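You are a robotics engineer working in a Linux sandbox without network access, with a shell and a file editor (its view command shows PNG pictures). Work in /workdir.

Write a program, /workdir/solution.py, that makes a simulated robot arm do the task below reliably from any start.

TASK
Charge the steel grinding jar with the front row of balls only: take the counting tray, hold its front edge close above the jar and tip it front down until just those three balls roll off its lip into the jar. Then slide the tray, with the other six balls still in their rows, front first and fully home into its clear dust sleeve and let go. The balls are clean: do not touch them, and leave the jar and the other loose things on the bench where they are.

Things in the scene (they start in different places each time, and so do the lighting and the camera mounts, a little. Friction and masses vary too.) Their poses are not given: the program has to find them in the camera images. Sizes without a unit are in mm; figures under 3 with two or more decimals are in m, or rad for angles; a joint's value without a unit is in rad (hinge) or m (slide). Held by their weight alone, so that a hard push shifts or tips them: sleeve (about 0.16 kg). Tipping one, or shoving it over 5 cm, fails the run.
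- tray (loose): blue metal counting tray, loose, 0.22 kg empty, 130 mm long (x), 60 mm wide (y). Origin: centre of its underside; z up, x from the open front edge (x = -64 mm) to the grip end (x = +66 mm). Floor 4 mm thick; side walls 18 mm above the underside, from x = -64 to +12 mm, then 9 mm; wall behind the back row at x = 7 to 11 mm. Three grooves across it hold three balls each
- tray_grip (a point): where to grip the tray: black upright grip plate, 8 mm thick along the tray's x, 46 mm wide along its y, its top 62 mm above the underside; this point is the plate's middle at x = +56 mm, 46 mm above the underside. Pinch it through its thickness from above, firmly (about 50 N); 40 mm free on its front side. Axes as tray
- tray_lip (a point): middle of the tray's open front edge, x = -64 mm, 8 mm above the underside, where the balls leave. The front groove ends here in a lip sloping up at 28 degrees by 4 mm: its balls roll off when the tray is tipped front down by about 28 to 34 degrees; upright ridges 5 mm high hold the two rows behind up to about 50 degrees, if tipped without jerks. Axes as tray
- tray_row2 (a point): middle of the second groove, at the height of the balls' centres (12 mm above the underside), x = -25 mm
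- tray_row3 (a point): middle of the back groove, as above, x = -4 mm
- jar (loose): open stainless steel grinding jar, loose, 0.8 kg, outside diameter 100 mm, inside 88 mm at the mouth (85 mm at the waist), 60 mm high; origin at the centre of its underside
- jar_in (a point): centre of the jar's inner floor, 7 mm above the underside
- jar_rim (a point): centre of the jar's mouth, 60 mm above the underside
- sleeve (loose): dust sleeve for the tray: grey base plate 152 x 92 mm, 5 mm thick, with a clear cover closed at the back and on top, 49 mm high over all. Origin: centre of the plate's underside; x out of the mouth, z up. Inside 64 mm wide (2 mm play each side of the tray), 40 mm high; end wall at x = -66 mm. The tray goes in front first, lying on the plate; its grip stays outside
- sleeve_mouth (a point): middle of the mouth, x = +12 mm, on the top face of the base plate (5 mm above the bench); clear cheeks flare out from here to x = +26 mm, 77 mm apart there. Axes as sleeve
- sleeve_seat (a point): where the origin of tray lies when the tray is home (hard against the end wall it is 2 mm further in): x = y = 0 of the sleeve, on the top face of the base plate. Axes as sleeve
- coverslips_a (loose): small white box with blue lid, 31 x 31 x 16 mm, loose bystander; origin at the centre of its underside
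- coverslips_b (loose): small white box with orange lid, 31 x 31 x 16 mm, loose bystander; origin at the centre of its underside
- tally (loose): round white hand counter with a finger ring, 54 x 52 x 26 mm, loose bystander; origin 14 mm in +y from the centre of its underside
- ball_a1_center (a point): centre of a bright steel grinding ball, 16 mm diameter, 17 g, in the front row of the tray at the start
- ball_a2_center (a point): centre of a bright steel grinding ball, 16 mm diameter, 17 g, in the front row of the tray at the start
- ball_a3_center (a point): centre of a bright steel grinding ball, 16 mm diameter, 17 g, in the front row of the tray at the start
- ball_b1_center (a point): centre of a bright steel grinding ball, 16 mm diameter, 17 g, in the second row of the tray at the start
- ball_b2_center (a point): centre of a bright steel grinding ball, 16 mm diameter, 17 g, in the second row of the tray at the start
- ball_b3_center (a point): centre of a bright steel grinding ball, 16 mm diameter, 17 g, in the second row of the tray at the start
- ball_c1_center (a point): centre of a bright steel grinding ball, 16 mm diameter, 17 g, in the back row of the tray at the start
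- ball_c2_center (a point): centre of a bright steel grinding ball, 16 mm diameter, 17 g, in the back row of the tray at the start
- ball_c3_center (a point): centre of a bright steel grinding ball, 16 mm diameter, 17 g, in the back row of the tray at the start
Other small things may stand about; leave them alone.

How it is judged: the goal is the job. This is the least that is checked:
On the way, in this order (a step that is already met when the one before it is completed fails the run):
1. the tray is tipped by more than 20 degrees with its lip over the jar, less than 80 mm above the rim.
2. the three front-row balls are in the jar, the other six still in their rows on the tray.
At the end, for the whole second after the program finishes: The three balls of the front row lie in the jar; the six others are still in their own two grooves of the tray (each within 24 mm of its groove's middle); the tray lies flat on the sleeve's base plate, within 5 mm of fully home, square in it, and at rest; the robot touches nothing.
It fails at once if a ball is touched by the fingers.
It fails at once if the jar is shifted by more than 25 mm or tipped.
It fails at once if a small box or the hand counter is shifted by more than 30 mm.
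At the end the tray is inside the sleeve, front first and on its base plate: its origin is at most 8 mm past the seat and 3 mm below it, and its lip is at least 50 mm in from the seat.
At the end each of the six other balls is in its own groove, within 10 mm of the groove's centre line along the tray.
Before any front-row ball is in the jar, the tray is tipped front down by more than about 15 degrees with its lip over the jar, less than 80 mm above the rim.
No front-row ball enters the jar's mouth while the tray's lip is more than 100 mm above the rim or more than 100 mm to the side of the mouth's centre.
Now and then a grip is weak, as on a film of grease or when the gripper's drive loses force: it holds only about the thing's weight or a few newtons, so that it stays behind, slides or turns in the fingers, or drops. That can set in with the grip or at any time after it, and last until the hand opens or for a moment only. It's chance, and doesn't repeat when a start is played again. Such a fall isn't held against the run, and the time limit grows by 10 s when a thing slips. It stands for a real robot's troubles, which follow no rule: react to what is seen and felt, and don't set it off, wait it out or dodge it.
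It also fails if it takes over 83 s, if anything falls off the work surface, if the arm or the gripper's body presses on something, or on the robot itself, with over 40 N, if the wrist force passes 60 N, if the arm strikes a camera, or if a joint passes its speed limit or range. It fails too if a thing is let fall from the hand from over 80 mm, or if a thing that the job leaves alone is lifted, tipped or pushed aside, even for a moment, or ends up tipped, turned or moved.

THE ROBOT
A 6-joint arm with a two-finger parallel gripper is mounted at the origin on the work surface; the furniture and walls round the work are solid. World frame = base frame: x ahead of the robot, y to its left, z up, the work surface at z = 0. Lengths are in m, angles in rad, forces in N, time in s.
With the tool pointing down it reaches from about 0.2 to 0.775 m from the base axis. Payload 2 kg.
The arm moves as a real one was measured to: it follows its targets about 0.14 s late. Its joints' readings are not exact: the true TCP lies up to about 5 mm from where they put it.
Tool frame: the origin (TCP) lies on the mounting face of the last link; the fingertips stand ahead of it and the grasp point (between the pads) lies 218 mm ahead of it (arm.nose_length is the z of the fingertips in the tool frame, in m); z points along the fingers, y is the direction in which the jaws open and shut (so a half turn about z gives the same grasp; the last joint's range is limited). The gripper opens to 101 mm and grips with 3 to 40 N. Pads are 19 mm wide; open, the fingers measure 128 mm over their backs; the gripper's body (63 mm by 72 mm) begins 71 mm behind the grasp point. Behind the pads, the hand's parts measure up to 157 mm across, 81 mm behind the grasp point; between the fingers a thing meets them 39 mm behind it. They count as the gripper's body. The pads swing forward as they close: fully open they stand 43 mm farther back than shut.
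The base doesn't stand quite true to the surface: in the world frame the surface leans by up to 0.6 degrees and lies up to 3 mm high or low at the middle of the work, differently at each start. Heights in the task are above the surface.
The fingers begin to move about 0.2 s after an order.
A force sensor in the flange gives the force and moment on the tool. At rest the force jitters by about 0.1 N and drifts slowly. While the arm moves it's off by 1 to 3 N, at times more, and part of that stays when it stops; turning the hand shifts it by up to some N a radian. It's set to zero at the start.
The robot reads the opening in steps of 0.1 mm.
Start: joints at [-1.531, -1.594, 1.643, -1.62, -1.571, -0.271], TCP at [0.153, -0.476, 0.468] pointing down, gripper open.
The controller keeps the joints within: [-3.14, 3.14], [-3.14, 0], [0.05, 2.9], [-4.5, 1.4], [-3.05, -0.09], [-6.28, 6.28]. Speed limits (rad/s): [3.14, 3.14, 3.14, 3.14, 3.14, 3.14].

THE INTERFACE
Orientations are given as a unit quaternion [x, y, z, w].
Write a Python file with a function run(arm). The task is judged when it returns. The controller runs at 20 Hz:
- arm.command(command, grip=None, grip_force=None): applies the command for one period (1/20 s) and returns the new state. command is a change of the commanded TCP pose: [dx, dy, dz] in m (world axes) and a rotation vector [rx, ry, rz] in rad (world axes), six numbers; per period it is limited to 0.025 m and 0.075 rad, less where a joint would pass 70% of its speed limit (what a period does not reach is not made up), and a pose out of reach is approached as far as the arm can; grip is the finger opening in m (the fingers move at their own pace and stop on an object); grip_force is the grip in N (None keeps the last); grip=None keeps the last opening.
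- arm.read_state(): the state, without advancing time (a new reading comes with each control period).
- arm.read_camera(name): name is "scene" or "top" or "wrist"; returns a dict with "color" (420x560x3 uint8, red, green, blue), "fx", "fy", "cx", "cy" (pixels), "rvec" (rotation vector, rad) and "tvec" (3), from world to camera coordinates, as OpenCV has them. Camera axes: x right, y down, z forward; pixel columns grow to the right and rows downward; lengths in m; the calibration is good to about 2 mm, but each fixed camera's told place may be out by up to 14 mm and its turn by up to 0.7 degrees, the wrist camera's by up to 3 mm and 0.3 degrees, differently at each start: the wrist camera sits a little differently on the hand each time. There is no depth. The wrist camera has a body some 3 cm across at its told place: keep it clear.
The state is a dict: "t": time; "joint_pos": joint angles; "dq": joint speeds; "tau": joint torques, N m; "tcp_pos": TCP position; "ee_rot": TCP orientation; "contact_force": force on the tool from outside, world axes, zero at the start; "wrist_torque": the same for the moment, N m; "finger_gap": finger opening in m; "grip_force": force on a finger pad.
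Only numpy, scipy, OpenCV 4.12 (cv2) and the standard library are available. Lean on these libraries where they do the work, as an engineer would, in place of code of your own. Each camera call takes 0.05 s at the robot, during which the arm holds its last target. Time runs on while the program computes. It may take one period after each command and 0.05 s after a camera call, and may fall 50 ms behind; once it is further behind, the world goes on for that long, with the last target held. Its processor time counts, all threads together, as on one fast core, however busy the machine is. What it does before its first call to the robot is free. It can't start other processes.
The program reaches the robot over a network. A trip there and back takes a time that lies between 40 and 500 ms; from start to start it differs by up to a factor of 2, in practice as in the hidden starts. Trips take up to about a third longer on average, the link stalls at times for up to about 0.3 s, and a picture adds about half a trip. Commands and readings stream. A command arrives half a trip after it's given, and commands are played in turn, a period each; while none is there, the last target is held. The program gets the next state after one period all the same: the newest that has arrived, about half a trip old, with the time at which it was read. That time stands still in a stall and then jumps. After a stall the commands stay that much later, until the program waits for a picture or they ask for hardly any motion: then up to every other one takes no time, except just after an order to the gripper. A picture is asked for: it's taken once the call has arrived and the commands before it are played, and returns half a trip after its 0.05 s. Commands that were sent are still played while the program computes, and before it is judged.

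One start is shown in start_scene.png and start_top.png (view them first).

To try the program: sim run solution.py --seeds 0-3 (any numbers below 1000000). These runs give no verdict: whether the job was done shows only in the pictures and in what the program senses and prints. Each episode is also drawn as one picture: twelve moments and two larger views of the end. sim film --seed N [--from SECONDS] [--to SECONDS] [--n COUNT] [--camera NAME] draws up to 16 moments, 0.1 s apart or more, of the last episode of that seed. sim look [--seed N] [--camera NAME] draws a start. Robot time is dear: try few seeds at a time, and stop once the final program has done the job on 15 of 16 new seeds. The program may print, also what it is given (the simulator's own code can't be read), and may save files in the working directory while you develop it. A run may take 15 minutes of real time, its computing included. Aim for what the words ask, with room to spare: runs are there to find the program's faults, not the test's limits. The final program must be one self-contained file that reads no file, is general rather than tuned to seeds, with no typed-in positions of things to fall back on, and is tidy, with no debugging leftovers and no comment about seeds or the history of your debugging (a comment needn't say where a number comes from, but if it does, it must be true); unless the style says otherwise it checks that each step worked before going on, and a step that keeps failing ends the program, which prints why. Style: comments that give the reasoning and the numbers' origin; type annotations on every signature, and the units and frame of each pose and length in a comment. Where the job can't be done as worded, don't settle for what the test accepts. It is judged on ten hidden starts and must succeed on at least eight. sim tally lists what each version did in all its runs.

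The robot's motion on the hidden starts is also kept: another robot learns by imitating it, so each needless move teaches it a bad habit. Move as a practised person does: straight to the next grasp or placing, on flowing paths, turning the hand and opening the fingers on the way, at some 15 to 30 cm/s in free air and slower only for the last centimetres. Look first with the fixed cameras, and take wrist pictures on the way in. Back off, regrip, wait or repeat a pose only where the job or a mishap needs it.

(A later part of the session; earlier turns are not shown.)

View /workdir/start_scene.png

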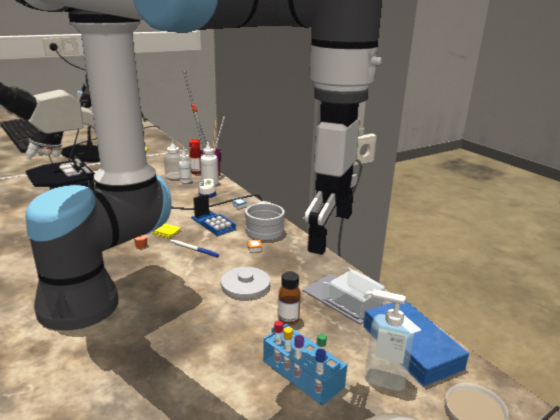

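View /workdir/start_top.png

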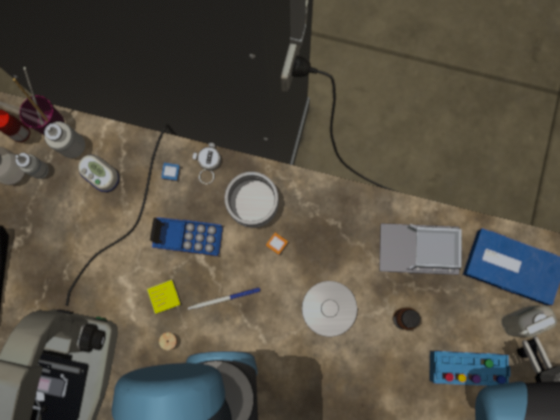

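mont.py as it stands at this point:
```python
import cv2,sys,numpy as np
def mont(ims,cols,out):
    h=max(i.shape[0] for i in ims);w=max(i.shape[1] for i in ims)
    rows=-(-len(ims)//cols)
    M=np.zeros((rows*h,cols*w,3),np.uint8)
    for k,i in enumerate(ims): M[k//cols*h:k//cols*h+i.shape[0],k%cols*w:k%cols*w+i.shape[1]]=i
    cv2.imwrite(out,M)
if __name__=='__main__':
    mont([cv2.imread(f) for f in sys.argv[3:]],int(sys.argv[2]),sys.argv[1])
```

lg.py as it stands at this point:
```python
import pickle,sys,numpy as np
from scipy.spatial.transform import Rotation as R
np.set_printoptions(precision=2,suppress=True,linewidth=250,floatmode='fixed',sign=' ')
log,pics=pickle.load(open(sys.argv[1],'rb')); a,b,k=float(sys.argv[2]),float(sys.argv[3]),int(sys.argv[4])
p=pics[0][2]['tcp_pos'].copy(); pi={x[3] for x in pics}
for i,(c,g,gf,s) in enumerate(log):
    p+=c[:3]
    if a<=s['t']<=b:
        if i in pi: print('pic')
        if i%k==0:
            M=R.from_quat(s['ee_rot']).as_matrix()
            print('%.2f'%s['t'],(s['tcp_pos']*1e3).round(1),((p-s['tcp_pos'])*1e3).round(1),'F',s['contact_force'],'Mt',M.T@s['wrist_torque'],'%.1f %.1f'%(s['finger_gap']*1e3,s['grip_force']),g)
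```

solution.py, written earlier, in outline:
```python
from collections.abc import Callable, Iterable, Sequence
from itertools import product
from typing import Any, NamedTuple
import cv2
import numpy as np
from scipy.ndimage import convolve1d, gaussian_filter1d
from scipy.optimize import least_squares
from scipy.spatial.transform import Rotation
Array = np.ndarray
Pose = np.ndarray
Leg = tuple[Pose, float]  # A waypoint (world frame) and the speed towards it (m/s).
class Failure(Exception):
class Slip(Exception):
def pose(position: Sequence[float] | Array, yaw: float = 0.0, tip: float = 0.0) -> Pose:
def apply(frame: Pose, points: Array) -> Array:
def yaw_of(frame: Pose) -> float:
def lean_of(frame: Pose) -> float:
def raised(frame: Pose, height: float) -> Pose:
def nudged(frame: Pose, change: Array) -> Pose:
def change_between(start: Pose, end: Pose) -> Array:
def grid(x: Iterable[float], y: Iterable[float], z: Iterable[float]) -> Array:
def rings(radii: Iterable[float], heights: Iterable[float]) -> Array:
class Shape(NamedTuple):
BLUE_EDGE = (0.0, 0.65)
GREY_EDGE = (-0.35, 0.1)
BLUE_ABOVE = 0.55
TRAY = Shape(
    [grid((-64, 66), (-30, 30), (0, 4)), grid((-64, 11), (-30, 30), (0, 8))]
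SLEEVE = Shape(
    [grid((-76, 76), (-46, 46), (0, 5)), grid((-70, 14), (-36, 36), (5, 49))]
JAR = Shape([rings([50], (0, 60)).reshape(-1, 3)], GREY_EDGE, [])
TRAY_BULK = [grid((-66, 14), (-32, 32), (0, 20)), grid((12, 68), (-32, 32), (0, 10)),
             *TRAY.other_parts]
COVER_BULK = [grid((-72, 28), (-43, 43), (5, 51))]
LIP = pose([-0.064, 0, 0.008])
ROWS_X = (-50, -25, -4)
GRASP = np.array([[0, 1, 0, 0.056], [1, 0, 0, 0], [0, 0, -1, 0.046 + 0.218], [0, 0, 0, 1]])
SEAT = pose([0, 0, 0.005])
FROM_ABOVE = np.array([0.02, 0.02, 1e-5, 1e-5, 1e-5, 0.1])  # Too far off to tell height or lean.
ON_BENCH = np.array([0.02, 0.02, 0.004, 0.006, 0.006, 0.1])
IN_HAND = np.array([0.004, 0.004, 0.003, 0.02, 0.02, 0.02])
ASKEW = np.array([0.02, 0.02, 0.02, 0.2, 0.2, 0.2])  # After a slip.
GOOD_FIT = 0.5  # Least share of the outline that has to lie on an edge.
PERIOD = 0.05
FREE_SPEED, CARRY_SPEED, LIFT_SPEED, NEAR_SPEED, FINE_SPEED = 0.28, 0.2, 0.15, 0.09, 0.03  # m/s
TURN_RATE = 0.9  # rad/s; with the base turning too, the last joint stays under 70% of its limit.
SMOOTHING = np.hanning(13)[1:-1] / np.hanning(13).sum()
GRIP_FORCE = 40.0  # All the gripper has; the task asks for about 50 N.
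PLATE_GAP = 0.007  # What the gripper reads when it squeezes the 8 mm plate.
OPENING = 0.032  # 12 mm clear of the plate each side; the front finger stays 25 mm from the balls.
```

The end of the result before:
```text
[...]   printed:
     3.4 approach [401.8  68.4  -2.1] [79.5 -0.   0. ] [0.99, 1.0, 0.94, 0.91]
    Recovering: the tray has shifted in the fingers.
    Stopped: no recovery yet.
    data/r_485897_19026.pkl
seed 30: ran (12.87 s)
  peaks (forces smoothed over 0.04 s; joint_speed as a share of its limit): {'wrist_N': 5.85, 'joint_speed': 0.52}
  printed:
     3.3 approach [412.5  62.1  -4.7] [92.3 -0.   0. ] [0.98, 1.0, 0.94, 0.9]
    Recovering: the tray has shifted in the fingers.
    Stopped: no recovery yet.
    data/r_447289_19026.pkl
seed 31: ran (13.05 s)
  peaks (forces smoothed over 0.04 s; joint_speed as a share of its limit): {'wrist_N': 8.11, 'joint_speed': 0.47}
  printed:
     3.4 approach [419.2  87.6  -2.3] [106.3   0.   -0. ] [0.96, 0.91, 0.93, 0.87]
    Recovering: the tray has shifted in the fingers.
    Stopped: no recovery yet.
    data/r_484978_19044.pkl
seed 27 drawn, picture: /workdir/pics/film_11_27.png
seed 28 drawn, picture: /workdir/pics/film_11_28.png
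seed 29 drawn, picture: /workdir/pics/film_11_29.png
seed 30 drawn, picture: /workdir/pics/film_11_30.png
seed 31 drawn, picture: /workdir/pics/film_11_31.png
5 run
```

```bash
cd /workdir; cat > an2.py <<'E'
from solution import *
import pickle,sys
from mont import mont
np.set_printoptions(precision=1,suppress=True,linewidth=250)
def targets(log,pics):
    s=pics[0][2]; T=pose(s['tcp_pos']); T[:3,:3]=Rotation.from_quat(s['ee_rot']).as_matrix(); out=[T]
    for l in log: out.append(nudged(out[-1],l[0]))
    return out
def f_(T): return '%s %s'%((T[:3,3]*1e3).round(1),Rotation.from_matrix(T[:3,:3]).as_euler('ZYX',degrees=True).round(1))
if __name__=='__main__':
  ims=[]
  for f in sys.argv[1:]:
    log,pics=pickle.load(open(f,'rb')); TT=targets(log,pics)
    for n,c,st,k in pics[2:4]:
        v=View(c); H=TT[k]; T,q=fit(v,TRAY,H@np.linalg.inv(GRASP),IN_HAND)
        print(st['t'],f_(GRASP@np.linalg.inv(H)@T),q,f_(np.linalg.inv(v.from_world@H)))
    ims+=[pics[k][1]['color'][...,::-1] for k in (2,3,5)]
  mont(ims,3,'m1.png')
E
python3 an2.py data/r_466453_19026.pkl data/r_485897_19026.pkl data/r_447289_19026.pkl data/r_484978_19044.pkl
```

View /workdir/m1.png

```text
7.325 [ 4.1  1.9 -0.5] [ 0.3 -0.3 -0. ] 0.9387186629526463 [ 83.9 -19.6  60.8] [ 89.7  -0.  -21.5]
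10.1833 [ 2.7 -0.  -0.2] [-0.2  0.4 -0.2] 0.9416666666666667 [ 81.9 -19.2  61.2] [ 90.   -0.3 -21.5]
7.2167 [ 1.3  1.  -2.2] [-0.   0.1  0.5] 0.9103641456582633 [ 83.1 -19.7  60.8] [ 90.1  -0.  -21.5]
10.1333 [ 0.4 -0.1 -1.5] [0.1 0.1 0.8] 0.9361111111111111 [ 81.9 -19.2  61.3] [ 90.   -0.4 -21.5]
6.9833 [ 1.6  2.  -2.5] [ 0.4 -0.2  0.5] 0.9241573033707865 [ 84.2 -19.5  60.7] [ 89.8  -0.  -21.5]
9.7 [ 0.2 -0.3 -2.6] [-0.1  0.5  0.2] 0.9413407821229051 [ 81.9 -19.2  61.2] [ 90.   -0.4 -21.5]
7.0 [ 4.2  2.6 -1.8] [ 0.4  0.  -0. ] 0.9357541899441341 [ 85.  -20.2  60.8] [ 89.4  -0.  -21.5]
9.925 [ 3.   0.1 -0.9] [-0.4  0.1  0.3] 0.9106145251396648 [ 81.9 -19.2  61.3] [ 90.   -0.4 -21.5]
```

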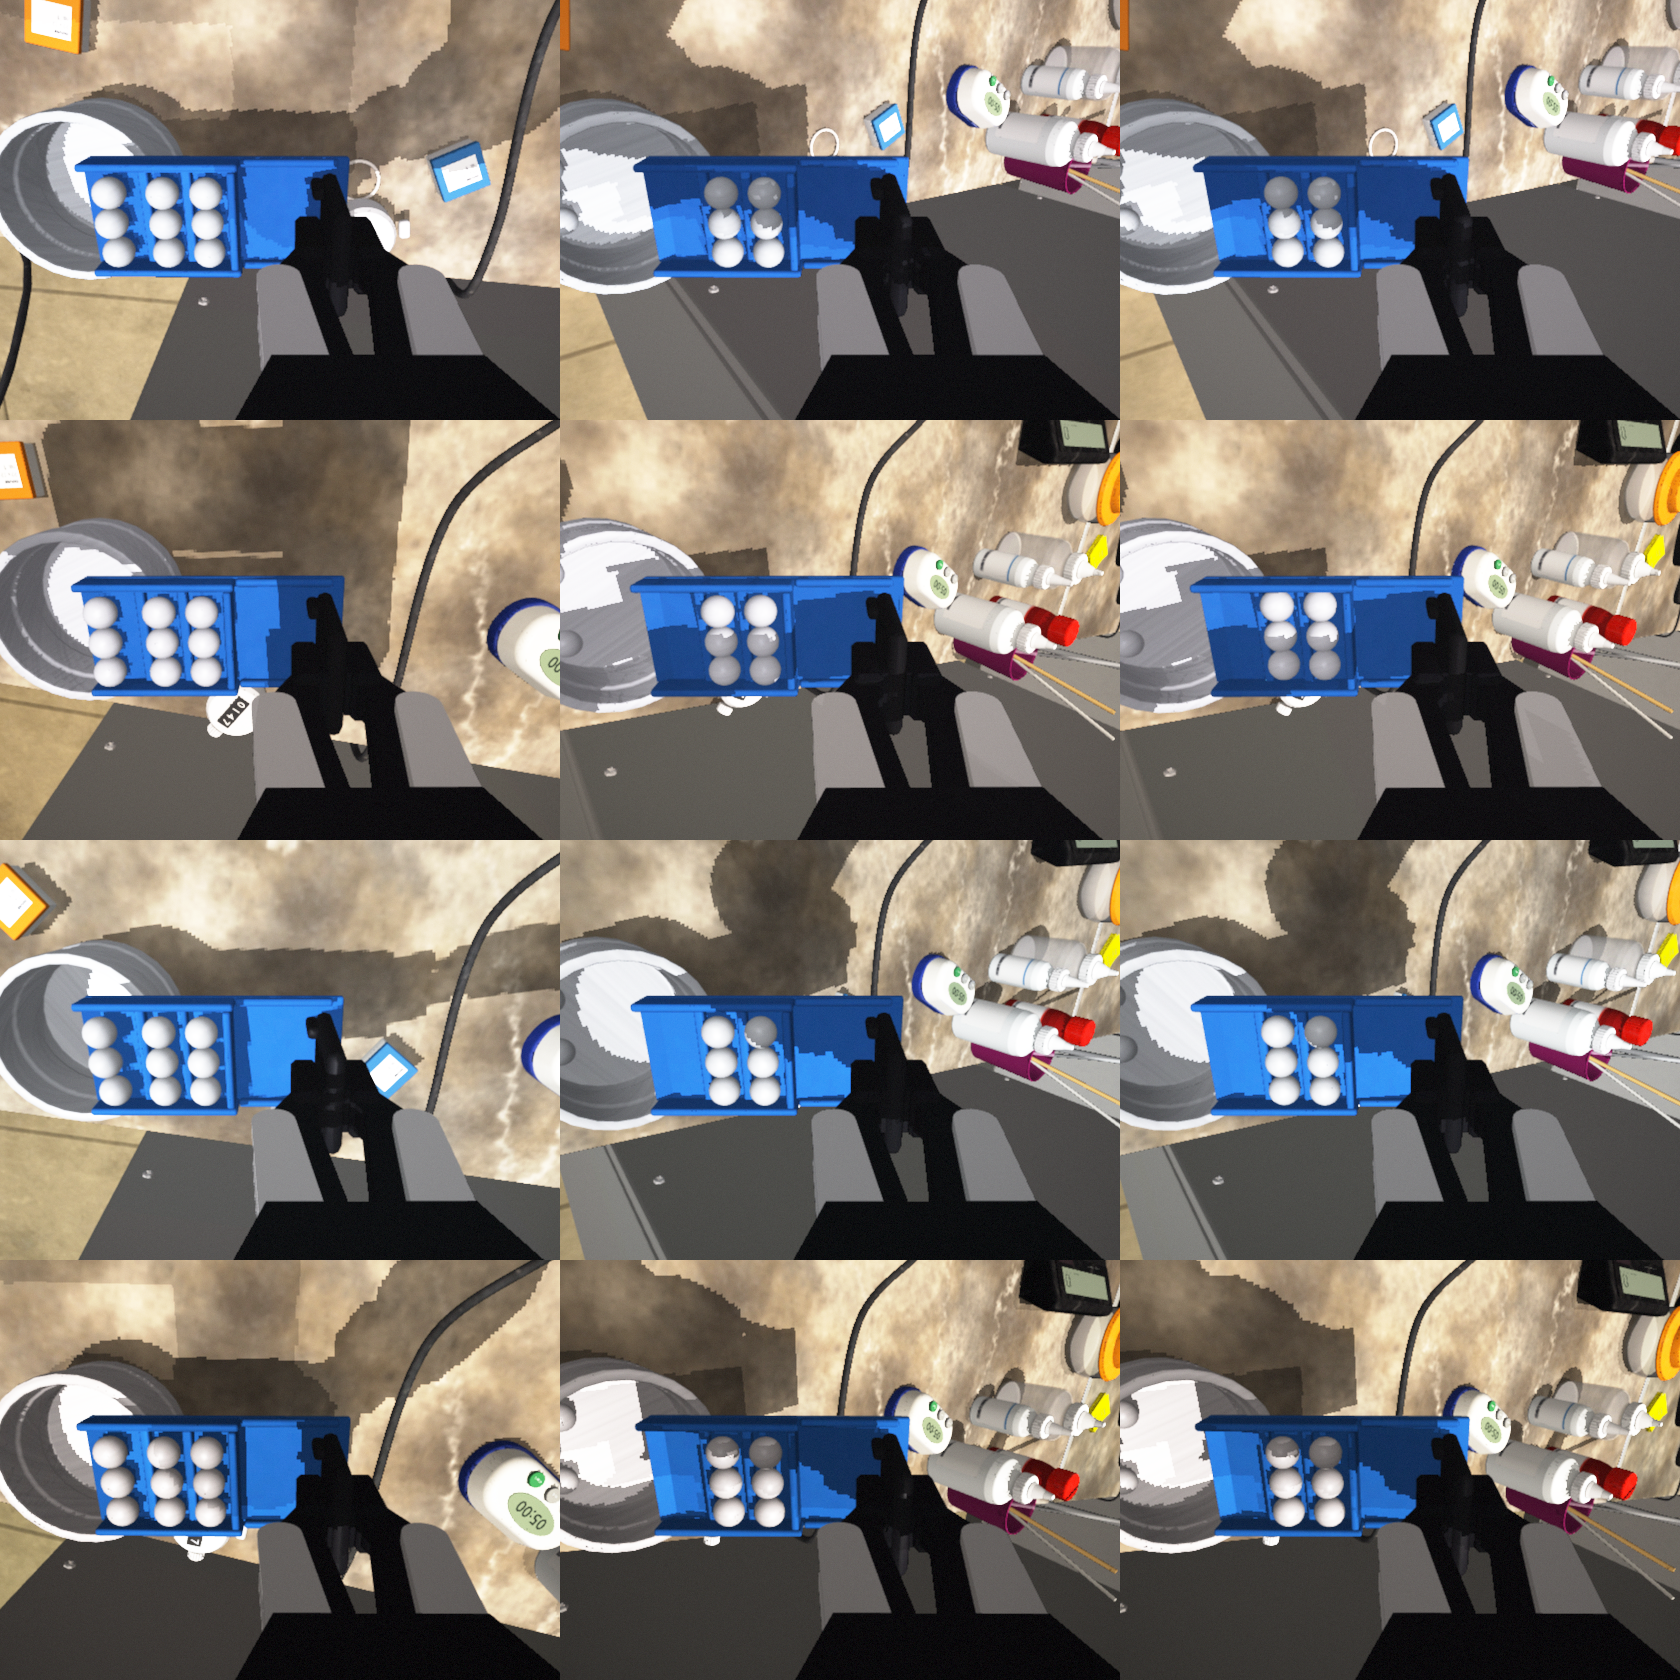

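```bash
cd /workdir; python3 - <<'E'
from an2 import *
for f in ('data/r_471618_19032.pkl','data/r_484978_19044.pkl'):
    log,pics=pickle.load(open(f,'rb'))
    for n,c,st,k in pics:
        if n!='wrist': continue
        H=pose(st['tcp_pos']); H[:3,:3]=Rotation.from_quat(st['ee_rot']).as_matrix(); print(f_(np.linalg.inv(View(c).from_world@H)))
E
python3 lg.py data/r_471618_19032.pkl 15 16.8 1;python3 lg.py data/r_471618_19032.pkl 4.7 6.4 1
```

```text
[ 81.9 -22.8  60.2] [ 89.6  -0.  -21.5]
[ 82.9 -18.6  60.5] [ 90.1  -0.  -21.6]
[ 81.8 -19.4  61. ] [ 90.   -0.2 -21.5]
[ 81.8 -20.1  58.8] [ 90.   -0.  -21.5]
[ 81.8 -19.7  60.6] [ 90.   -0.  -21.6]
[ 81.8 -20.2  63.1] [ 90.   -0.  -21.6]
[ 83.3 -22.5  60.2] [ 89.7  -0.  -21.5]
[ 84.2 -20.2  60.5] [ 89.6  -0.  -21.5]
[ 81.9 -19.2  61.1] [ 90.   -0.3 -21.5]
[ 81.8 -20.1  60.6] [ 90.   -0.  -21.6]
[ 81.8 -20.1  60.6] [ 90.   -0.  -21.5]
pic
15.24 [ 375.70 -250.00  268.40] [ 0.10 -0.20  0.00] F [-1.93  1.44 -2.19] Mt [-0.33 -0.02 -0.03] 7.0 34.9 0.0
15.29 [ 375.70 -250.00  268.40] [ 0.10 -0.10 -0.20] F [-1.66  1.43 -2.38] Mt [-0.35 -0.02 -0.02] 7.0 34.9 0.0
15.34 [ 375.70 -250.00  268.40] [ 0.10 -0.10 -0.50] F [-1.89  1.39 -2.67] Mt [-0.35 -0.03 -0.02] 7.0 34.9 0.0
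15.38 [ 375.70 -250.00  268.40] [ 0.10 -0.10 -0.70] F [-1.86  1.48 -2.31] Mt [-0.33 -0.02 -0.01] 7.0 34.9 0.0
15.43 [ 375.70 -250.00  268.30] [ 0.10 -0.10 -0.90] F [-2.03  1.42 -2.68] Mt [-0.34 -0.01 -0.03] 7.0 34.9 0.0
15.50 [ 375.70 -250.00  268.20] [ 0.10 -0.10 -1.00] F [-1.95  1.30 -2.47] Mt [-0.35 -0.02 -0.02] 7.0 34.9 0.0
15.54 [ 375.70 -250.00  268.00] [ 0.10 -0.10 -1.10] F [-2.04  1.41 -2.18] Mt [-0.34 -0.02 -0.02] 7.0 34.9 0.0
15.59 [ 375.70 -250.00  267.80] [ 0.10 -0.10 -1.10] F [-2.45  1.20 -2.32] Mt [-0.35 -0.03 -0.04] 7.0 34.9 0.0
15.64 [ 375.70 -250.00  267.60] [ 0.00 -0.10 -1.20] F [-2.26  1.27 -1.81] Mt [-0.38 -0.04 -0.03] 7.0 35.0 0.0
15.69 [ 375.70 -250.00  267.30] [ 0.00 -0.10 -1.20] F [-2.52  0.96 -1.43] Mt [-0.37 -0.04 -0.04] 7.0 35.1 0.0
15.74 [ 375.70 -250.00  267.10] [ 0.00 -0.10 -1.20] F [-2.49  1.48 -0.11] Mt [-0.50 -0.12 -0.06] 7.0 35.4 0.0
15.79 [ 375.80 -250.00  267.00] [-0.00 -0.10 -1.40] F [-2.37  3.13  3.93] Mt [-0.96  0.01 -0.04] 7.0 35.9 0.0
15.84 [ 375.80 -250.00  266.90] [-0.00 -0.10 -1.30] F [-4.40  5.40 10.61] Mt [-1.71  0.65 -0.04] 7.0 37.0 0.032
15.88 [ 375.80 -250.00  266.90] [-0.10 -0.10 -1.20] F [-4.16  5.79 13.37] Mt [-1.85  0.78 -0.01] 7.0 37.6 0.032
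15.94 [ 375.80 -250.00  266.90] [-0.10 -0.10 -1.20] F [-6.29  7.43 19.30] Mt [-2.44  1.22 -0.01] 7.0 38.5 0.032
15.99 [ 375.90 -250.00  266.80] [-0.10 -0.10 -1.20] F [-7.30  8.40 24.33] Mt [-2.90  1.55  0.01] 7.0 39.3 0.032
16.04 [ 375.90 -250.00  266.80] [-0.10 -0.10 -1.10] F [-7.99  9.53 26.96] Mt [-3.16  1.74  0.03] 7.0 39.7 0.032
16.09 [ 375.90 -250.00  266.80] [-0.10 -0.10 -1.10] F [-8.18  9.67 28.39] Mt [-3.28  1.85  0.03] 7.0 39.8 0.032
16.14 [ 375.90 -250.00  266.80] [-0.10 -0.10 -1.10] F [-8.44 10.11 28.91] Mt [-3.34  1.86  0.03] 7.0 39.9 0.032
16.20 [ 375.80 -250.00  266.20] [-0.10 -0.10 -0.50] F [-2.40  0.29 -0.02] Mt [ 0.02 -0.00 -0.02] 12.1 0.0 0.032
16.24 [ 375.80 -250.10  265.90] [-0.00 -0.10 -0.20] F [-2.12  0.31  0.05] Mt [-0.01 -0.02 -0.02] 17.3 0.0 0.032
16.29 [ 375.80 -250.10  265.70] [ 0.00 -0.00  0.00] F [-2.06  0.39  0.54] Mt [ 0.01 -0.01 -0.02] 23.6 0.0 0.032
16.34 [ 375.80 -250.10  265.70] [ 0.00 -0.00  0.60] F [-2.03  0.46  0.50] Mt [ 0.01 -0.02 -0.01] 30.0 0.0 0.032
16.39 [ 375.80 -250.10  265.70] [ 0.00 -0.00  2.00] F [-2.22  0.47  0.22] Mt [ 0.01 -0.02 -0.02] 31.9 0.0 0.032
16.45 [ 375.80 -250.10  265.70] [ 0.00 -0.00  4.60] F [-2.09  0.85  0.37] Mt [ 0.01 -0.03 -0.03] 32.1 0.0 0.032
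16.50 [ 375.80 -250.10  265.70] [ 0.00  0.00  8.80] F [-1.80  0.79  0.29] Mt [ 0.02 -0.02 -0.01] 32.1 0.0 0.032
16.54 [ 375.70 -250.10  265.80] [ 0.00 -0.00 14.50] F [-2.43  0.61 -0.14] Mt [ 0.01 -0.03 -0.03] 32.1 0.0 0.032
16.60 [ 375.70 -250.10  266.20] [ 0.00 -0.00 21.40] F [-2.10  0.15  0.30] Mt [ 0.01 -0.04 -0.02] 32.1 0.0 0.032
16.64 [ 375.70 -250.10  267.00] [ 0.00 -0.00 29.20] F [-1.84 -0.25  0.12] Mt [ 0.00 -0.02 -0.03] 32.1 0.0 0.032
16.69 [ 375.70 -250.10  268.80] [ 0.00 -0.00 36.40] F [-2.17 -0.08 -0.95] Mt [ 0.00 -0.02 -0.03] 32.1 0.0 0.032
16.74 [ 375.70 -250.10  271.70] [ 0.00 -0.00 41.90] F [-2.06 -0.10 -0.52] Mt [-0.01 -0.04 -0.03] 32.1 0.0 0.032
16.79 [ 375.80 -250.10  276.00] [  0.00   0.00  45.00] F [-1.71  0.94 -0.33] Mt [ 0.01 -0.03 -0.01] 32.1 0.0 0.032
4.74 [ 466.00  150.50  277.20] [ -0.10  -0.10 -14.40] F [-3.20  1.04  0.50] Mt [ 0.00 -0.08 -0.04] 32.1 0.0 0.032
4.79 [ 466.00  150.40  273.50] [ -0.00  -0.00 -10.90] F [-2.18  1.02  0.28] Mt [ 0.00 -0.06 -0.04] 32.1 0.0 0.032
4.84 [ 466.00  150.40  270.20] [-0.00 -0.00 -7.70] F [-2.21  0.30  0.62] Mt [ 0.01 -0.06 -0.04] 32.1 0.0 0.032
4.89 [ 465.90  150.40  267.60] [-0.00 -0.00 -5.10] F [-3.04  0.98  0.02] Mt [ 0.01 -0.08 -0.05] 32.1 0.0 0.032
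4.95 [ 466.00  150.40  265.50] [-0.00  0.00 -3.00] F [-2.79  0.85 -0.20] Mt [ 0.00 -0.09 -0.04] 32.1 0.0 0.0
4.99 [ 465.90  150.40  264.30] [ 0.00  0.00 -1.80] F [-2.61  0.29  0.57] Mt [-0.01 -0.05 -0.04] 32.1 0.0 0.0
5.04 [ 465.90  150.40  263.50] [ 0.00  0.00 -1.00] F [-2.60  0.06  0.04] Mt [-0.00 -0.06 -0.05] 32.1 0.0 0.0
5.09 [ 465.90  150.40  263.00] [ 0.00  0.00 -0.50] F [-2.67  0.59  0.00] Mt [-0.00 -0.06 -0.05] 32.1 0.0 0.0
5.14 [ 465.90  150.40  262.70] [ 0.00  0.00 -0.20] F [-2.58  0.39  0.82] Mt [-0.01 -0.06 -0.04] 32.1 0.0 0.0
5.19 [ 465.90  150.40  262.60] [ 0.00  0.00 -0.10] F [-2.43  0.54  0.82] Mt [-0.02 -0.04 -0.05] 32.1 0.0 0.0
5.23 [ 465.90  150.40  262.60] [ 0.00  0.00 -0.10] F [-2.37  0.95  1.20] Mt [-0.01 -0.05 -0.04] 32.1 0.0 0.0
5.29 [ 465.90  150.40  262.50] [-0.00  0.00 -0.00] F [-2.31  0.67  1.22] Mt [-0.01 -0.05 -0.04] 29.0 0.0 0.0
5.34 [ 465.90  150.40  262.50] [ 0.00 -0.00 -0.00] F [-2.58  0.72  0.90] Mt [-0.00 -0.05 -0.03] 22.7 0.0 0.0
5.39 [ 465.90  150.40  262.50] [ 0.00 -0.00 -0.00] F [-2.45  0.46  0.77] Mt [-0.00 -0.05 -0.04] 16.4 0.0 0.0
5.44 [ 465.90  150.40  262.50] [ 0.00  0.00 -0.00] F [-2.44  0.49  0.79] Mt [-0.00 -0.05 -0.04] 10.0 0.0 0.0
5.49 [ 466.00  150.40  262.80] [-0.10 -0.00 -0.30] F [-3.97  1.44  6.29] Mt [-0.05  0.46 -0.02] 7.0 34.6 0.0
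5.54 [ 466.00  150.40  262.80] [-0.10 -0.00 -0.20] F [-3.02  1.23  5.90] Mt [-0.06  0.26 -0.01] 7.0 34.5 0.0
5.59 [ 466.00  150.40  262.80] [-0.10 -0.00  0.20] F [-3.17  1.48  5.31] Mt [-0.06  0.24 -0.01] 7.0 34.5 0.0
5.64 [ 466.00  150.40  262.80] [-0.10 -0.00  1.20] F [-3.42  1.56  5.60] Mt [-0.08  0.26 -0.02] 7.0 34.5 0.0
5.69 [ 466.00  150.40  262.80] [-0.10 -0.00  3.20] F [-3.29  1.41  5.63] Mt [-0.07  0.24 -0.02] 7.0 34.5 0.0
5.75 [ 466.00  150.40  262.80] [-0.10 -0.00  6.30] F [-2.74  1.22  4.64] Mt [-0.13  0.11 -0.02] 7.0 34.4 0.0
5.79 [ 466.00  150.40  262.80] [-0.10 -0.00 10.60] F [-1.60  1.31  1.62] Mt [-0.27 -0.17 -0.02] 7.0 34.0 0.0
5.84 [ 465.90  150.40  262.90] [ 0.00 -0.00 16.10] F [-2.02  1.19 -0.90] Mt [-0.13 -0.10 -0.06] 7.0 34.2 0.0
5.88 [ 465.90  150.40  263.30] [ 0.10 -0.00 22.20] F [-1.95  0.66 -2.23] Mt [ 0.03 -0.16 -0.06] 7.0 34.2 0.0
5.94 [ 465.80  150.40  264.60] [ 0.10 -0.00 28.00] F [-2.44  0.98 -4.26] Mt [-0.25 -0.01 -0.04] 7.0 34.7 0.0
5.99 [ 465.80  150.40  266.80] [ 0.10 -0.00 33.20] F [-2.81  0.12 -3.90] Mt [-0.23 -0.06 -0.04] 7.0 34.7 0.0
6.04 [ 465.80  150.40  270.00] [ 0.10 -0.00 37.40] F [-3.24  0.95 -5.06] Mt [-0.21 -0.08 -0.05] 7.0 34.7 0.0
6.09 [ 465.90  150.40  274.30] [ 0.20 -0.30 40.30] F [-2.17  1.38 -5.01] Mt [-0.22 -0.05 -0.03] 7.0 34.7 0.0
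6.14 [ 465.90  150.40  279.70] [ 0.50 -0.90 41.70] F [-1.74  1.00 -4.15] Mt [-0.21 -0.06 -0.05] 7.0 34.7 0.0
6.19 [ 466.00  150.40  285.80] [ 1.20 -2.10 41.40] F [-2.21  0.71 -3.62] Mt [-0.22 -0.04 -0.05] 7.0 34.7 0.0
6.24 [ 466.00  150.40  292.60] [ 2.30 -4.10 39.30] F [-2.26  1.08 -4.13] Mt [-0.20 -0.08 -0.03] 7.0 34.7 0.0
6.29 [ 466.10  150.30  299.70] [ 3.90 -7.10 35.70] F [-2.21  0.84 -3.25] Mt [-0.22 -0.05 -0.03] 7.0 34.7 0.0
6.34 [ 466.20  150.20  306.80] [  6.10 -10.90  30.80] F [-2.37  1.23 -4.49] Mt [-0.21 -0.05 -0.03] 7.0 34.7 0.0
6.39 [ 466.40  149.80  313.70] [  8.50 -15.20  25.10] F [-3.44  0.41 -3.07] Mt [-0.25 -0.03 -0.05] 7.0 34.7 0.0
```

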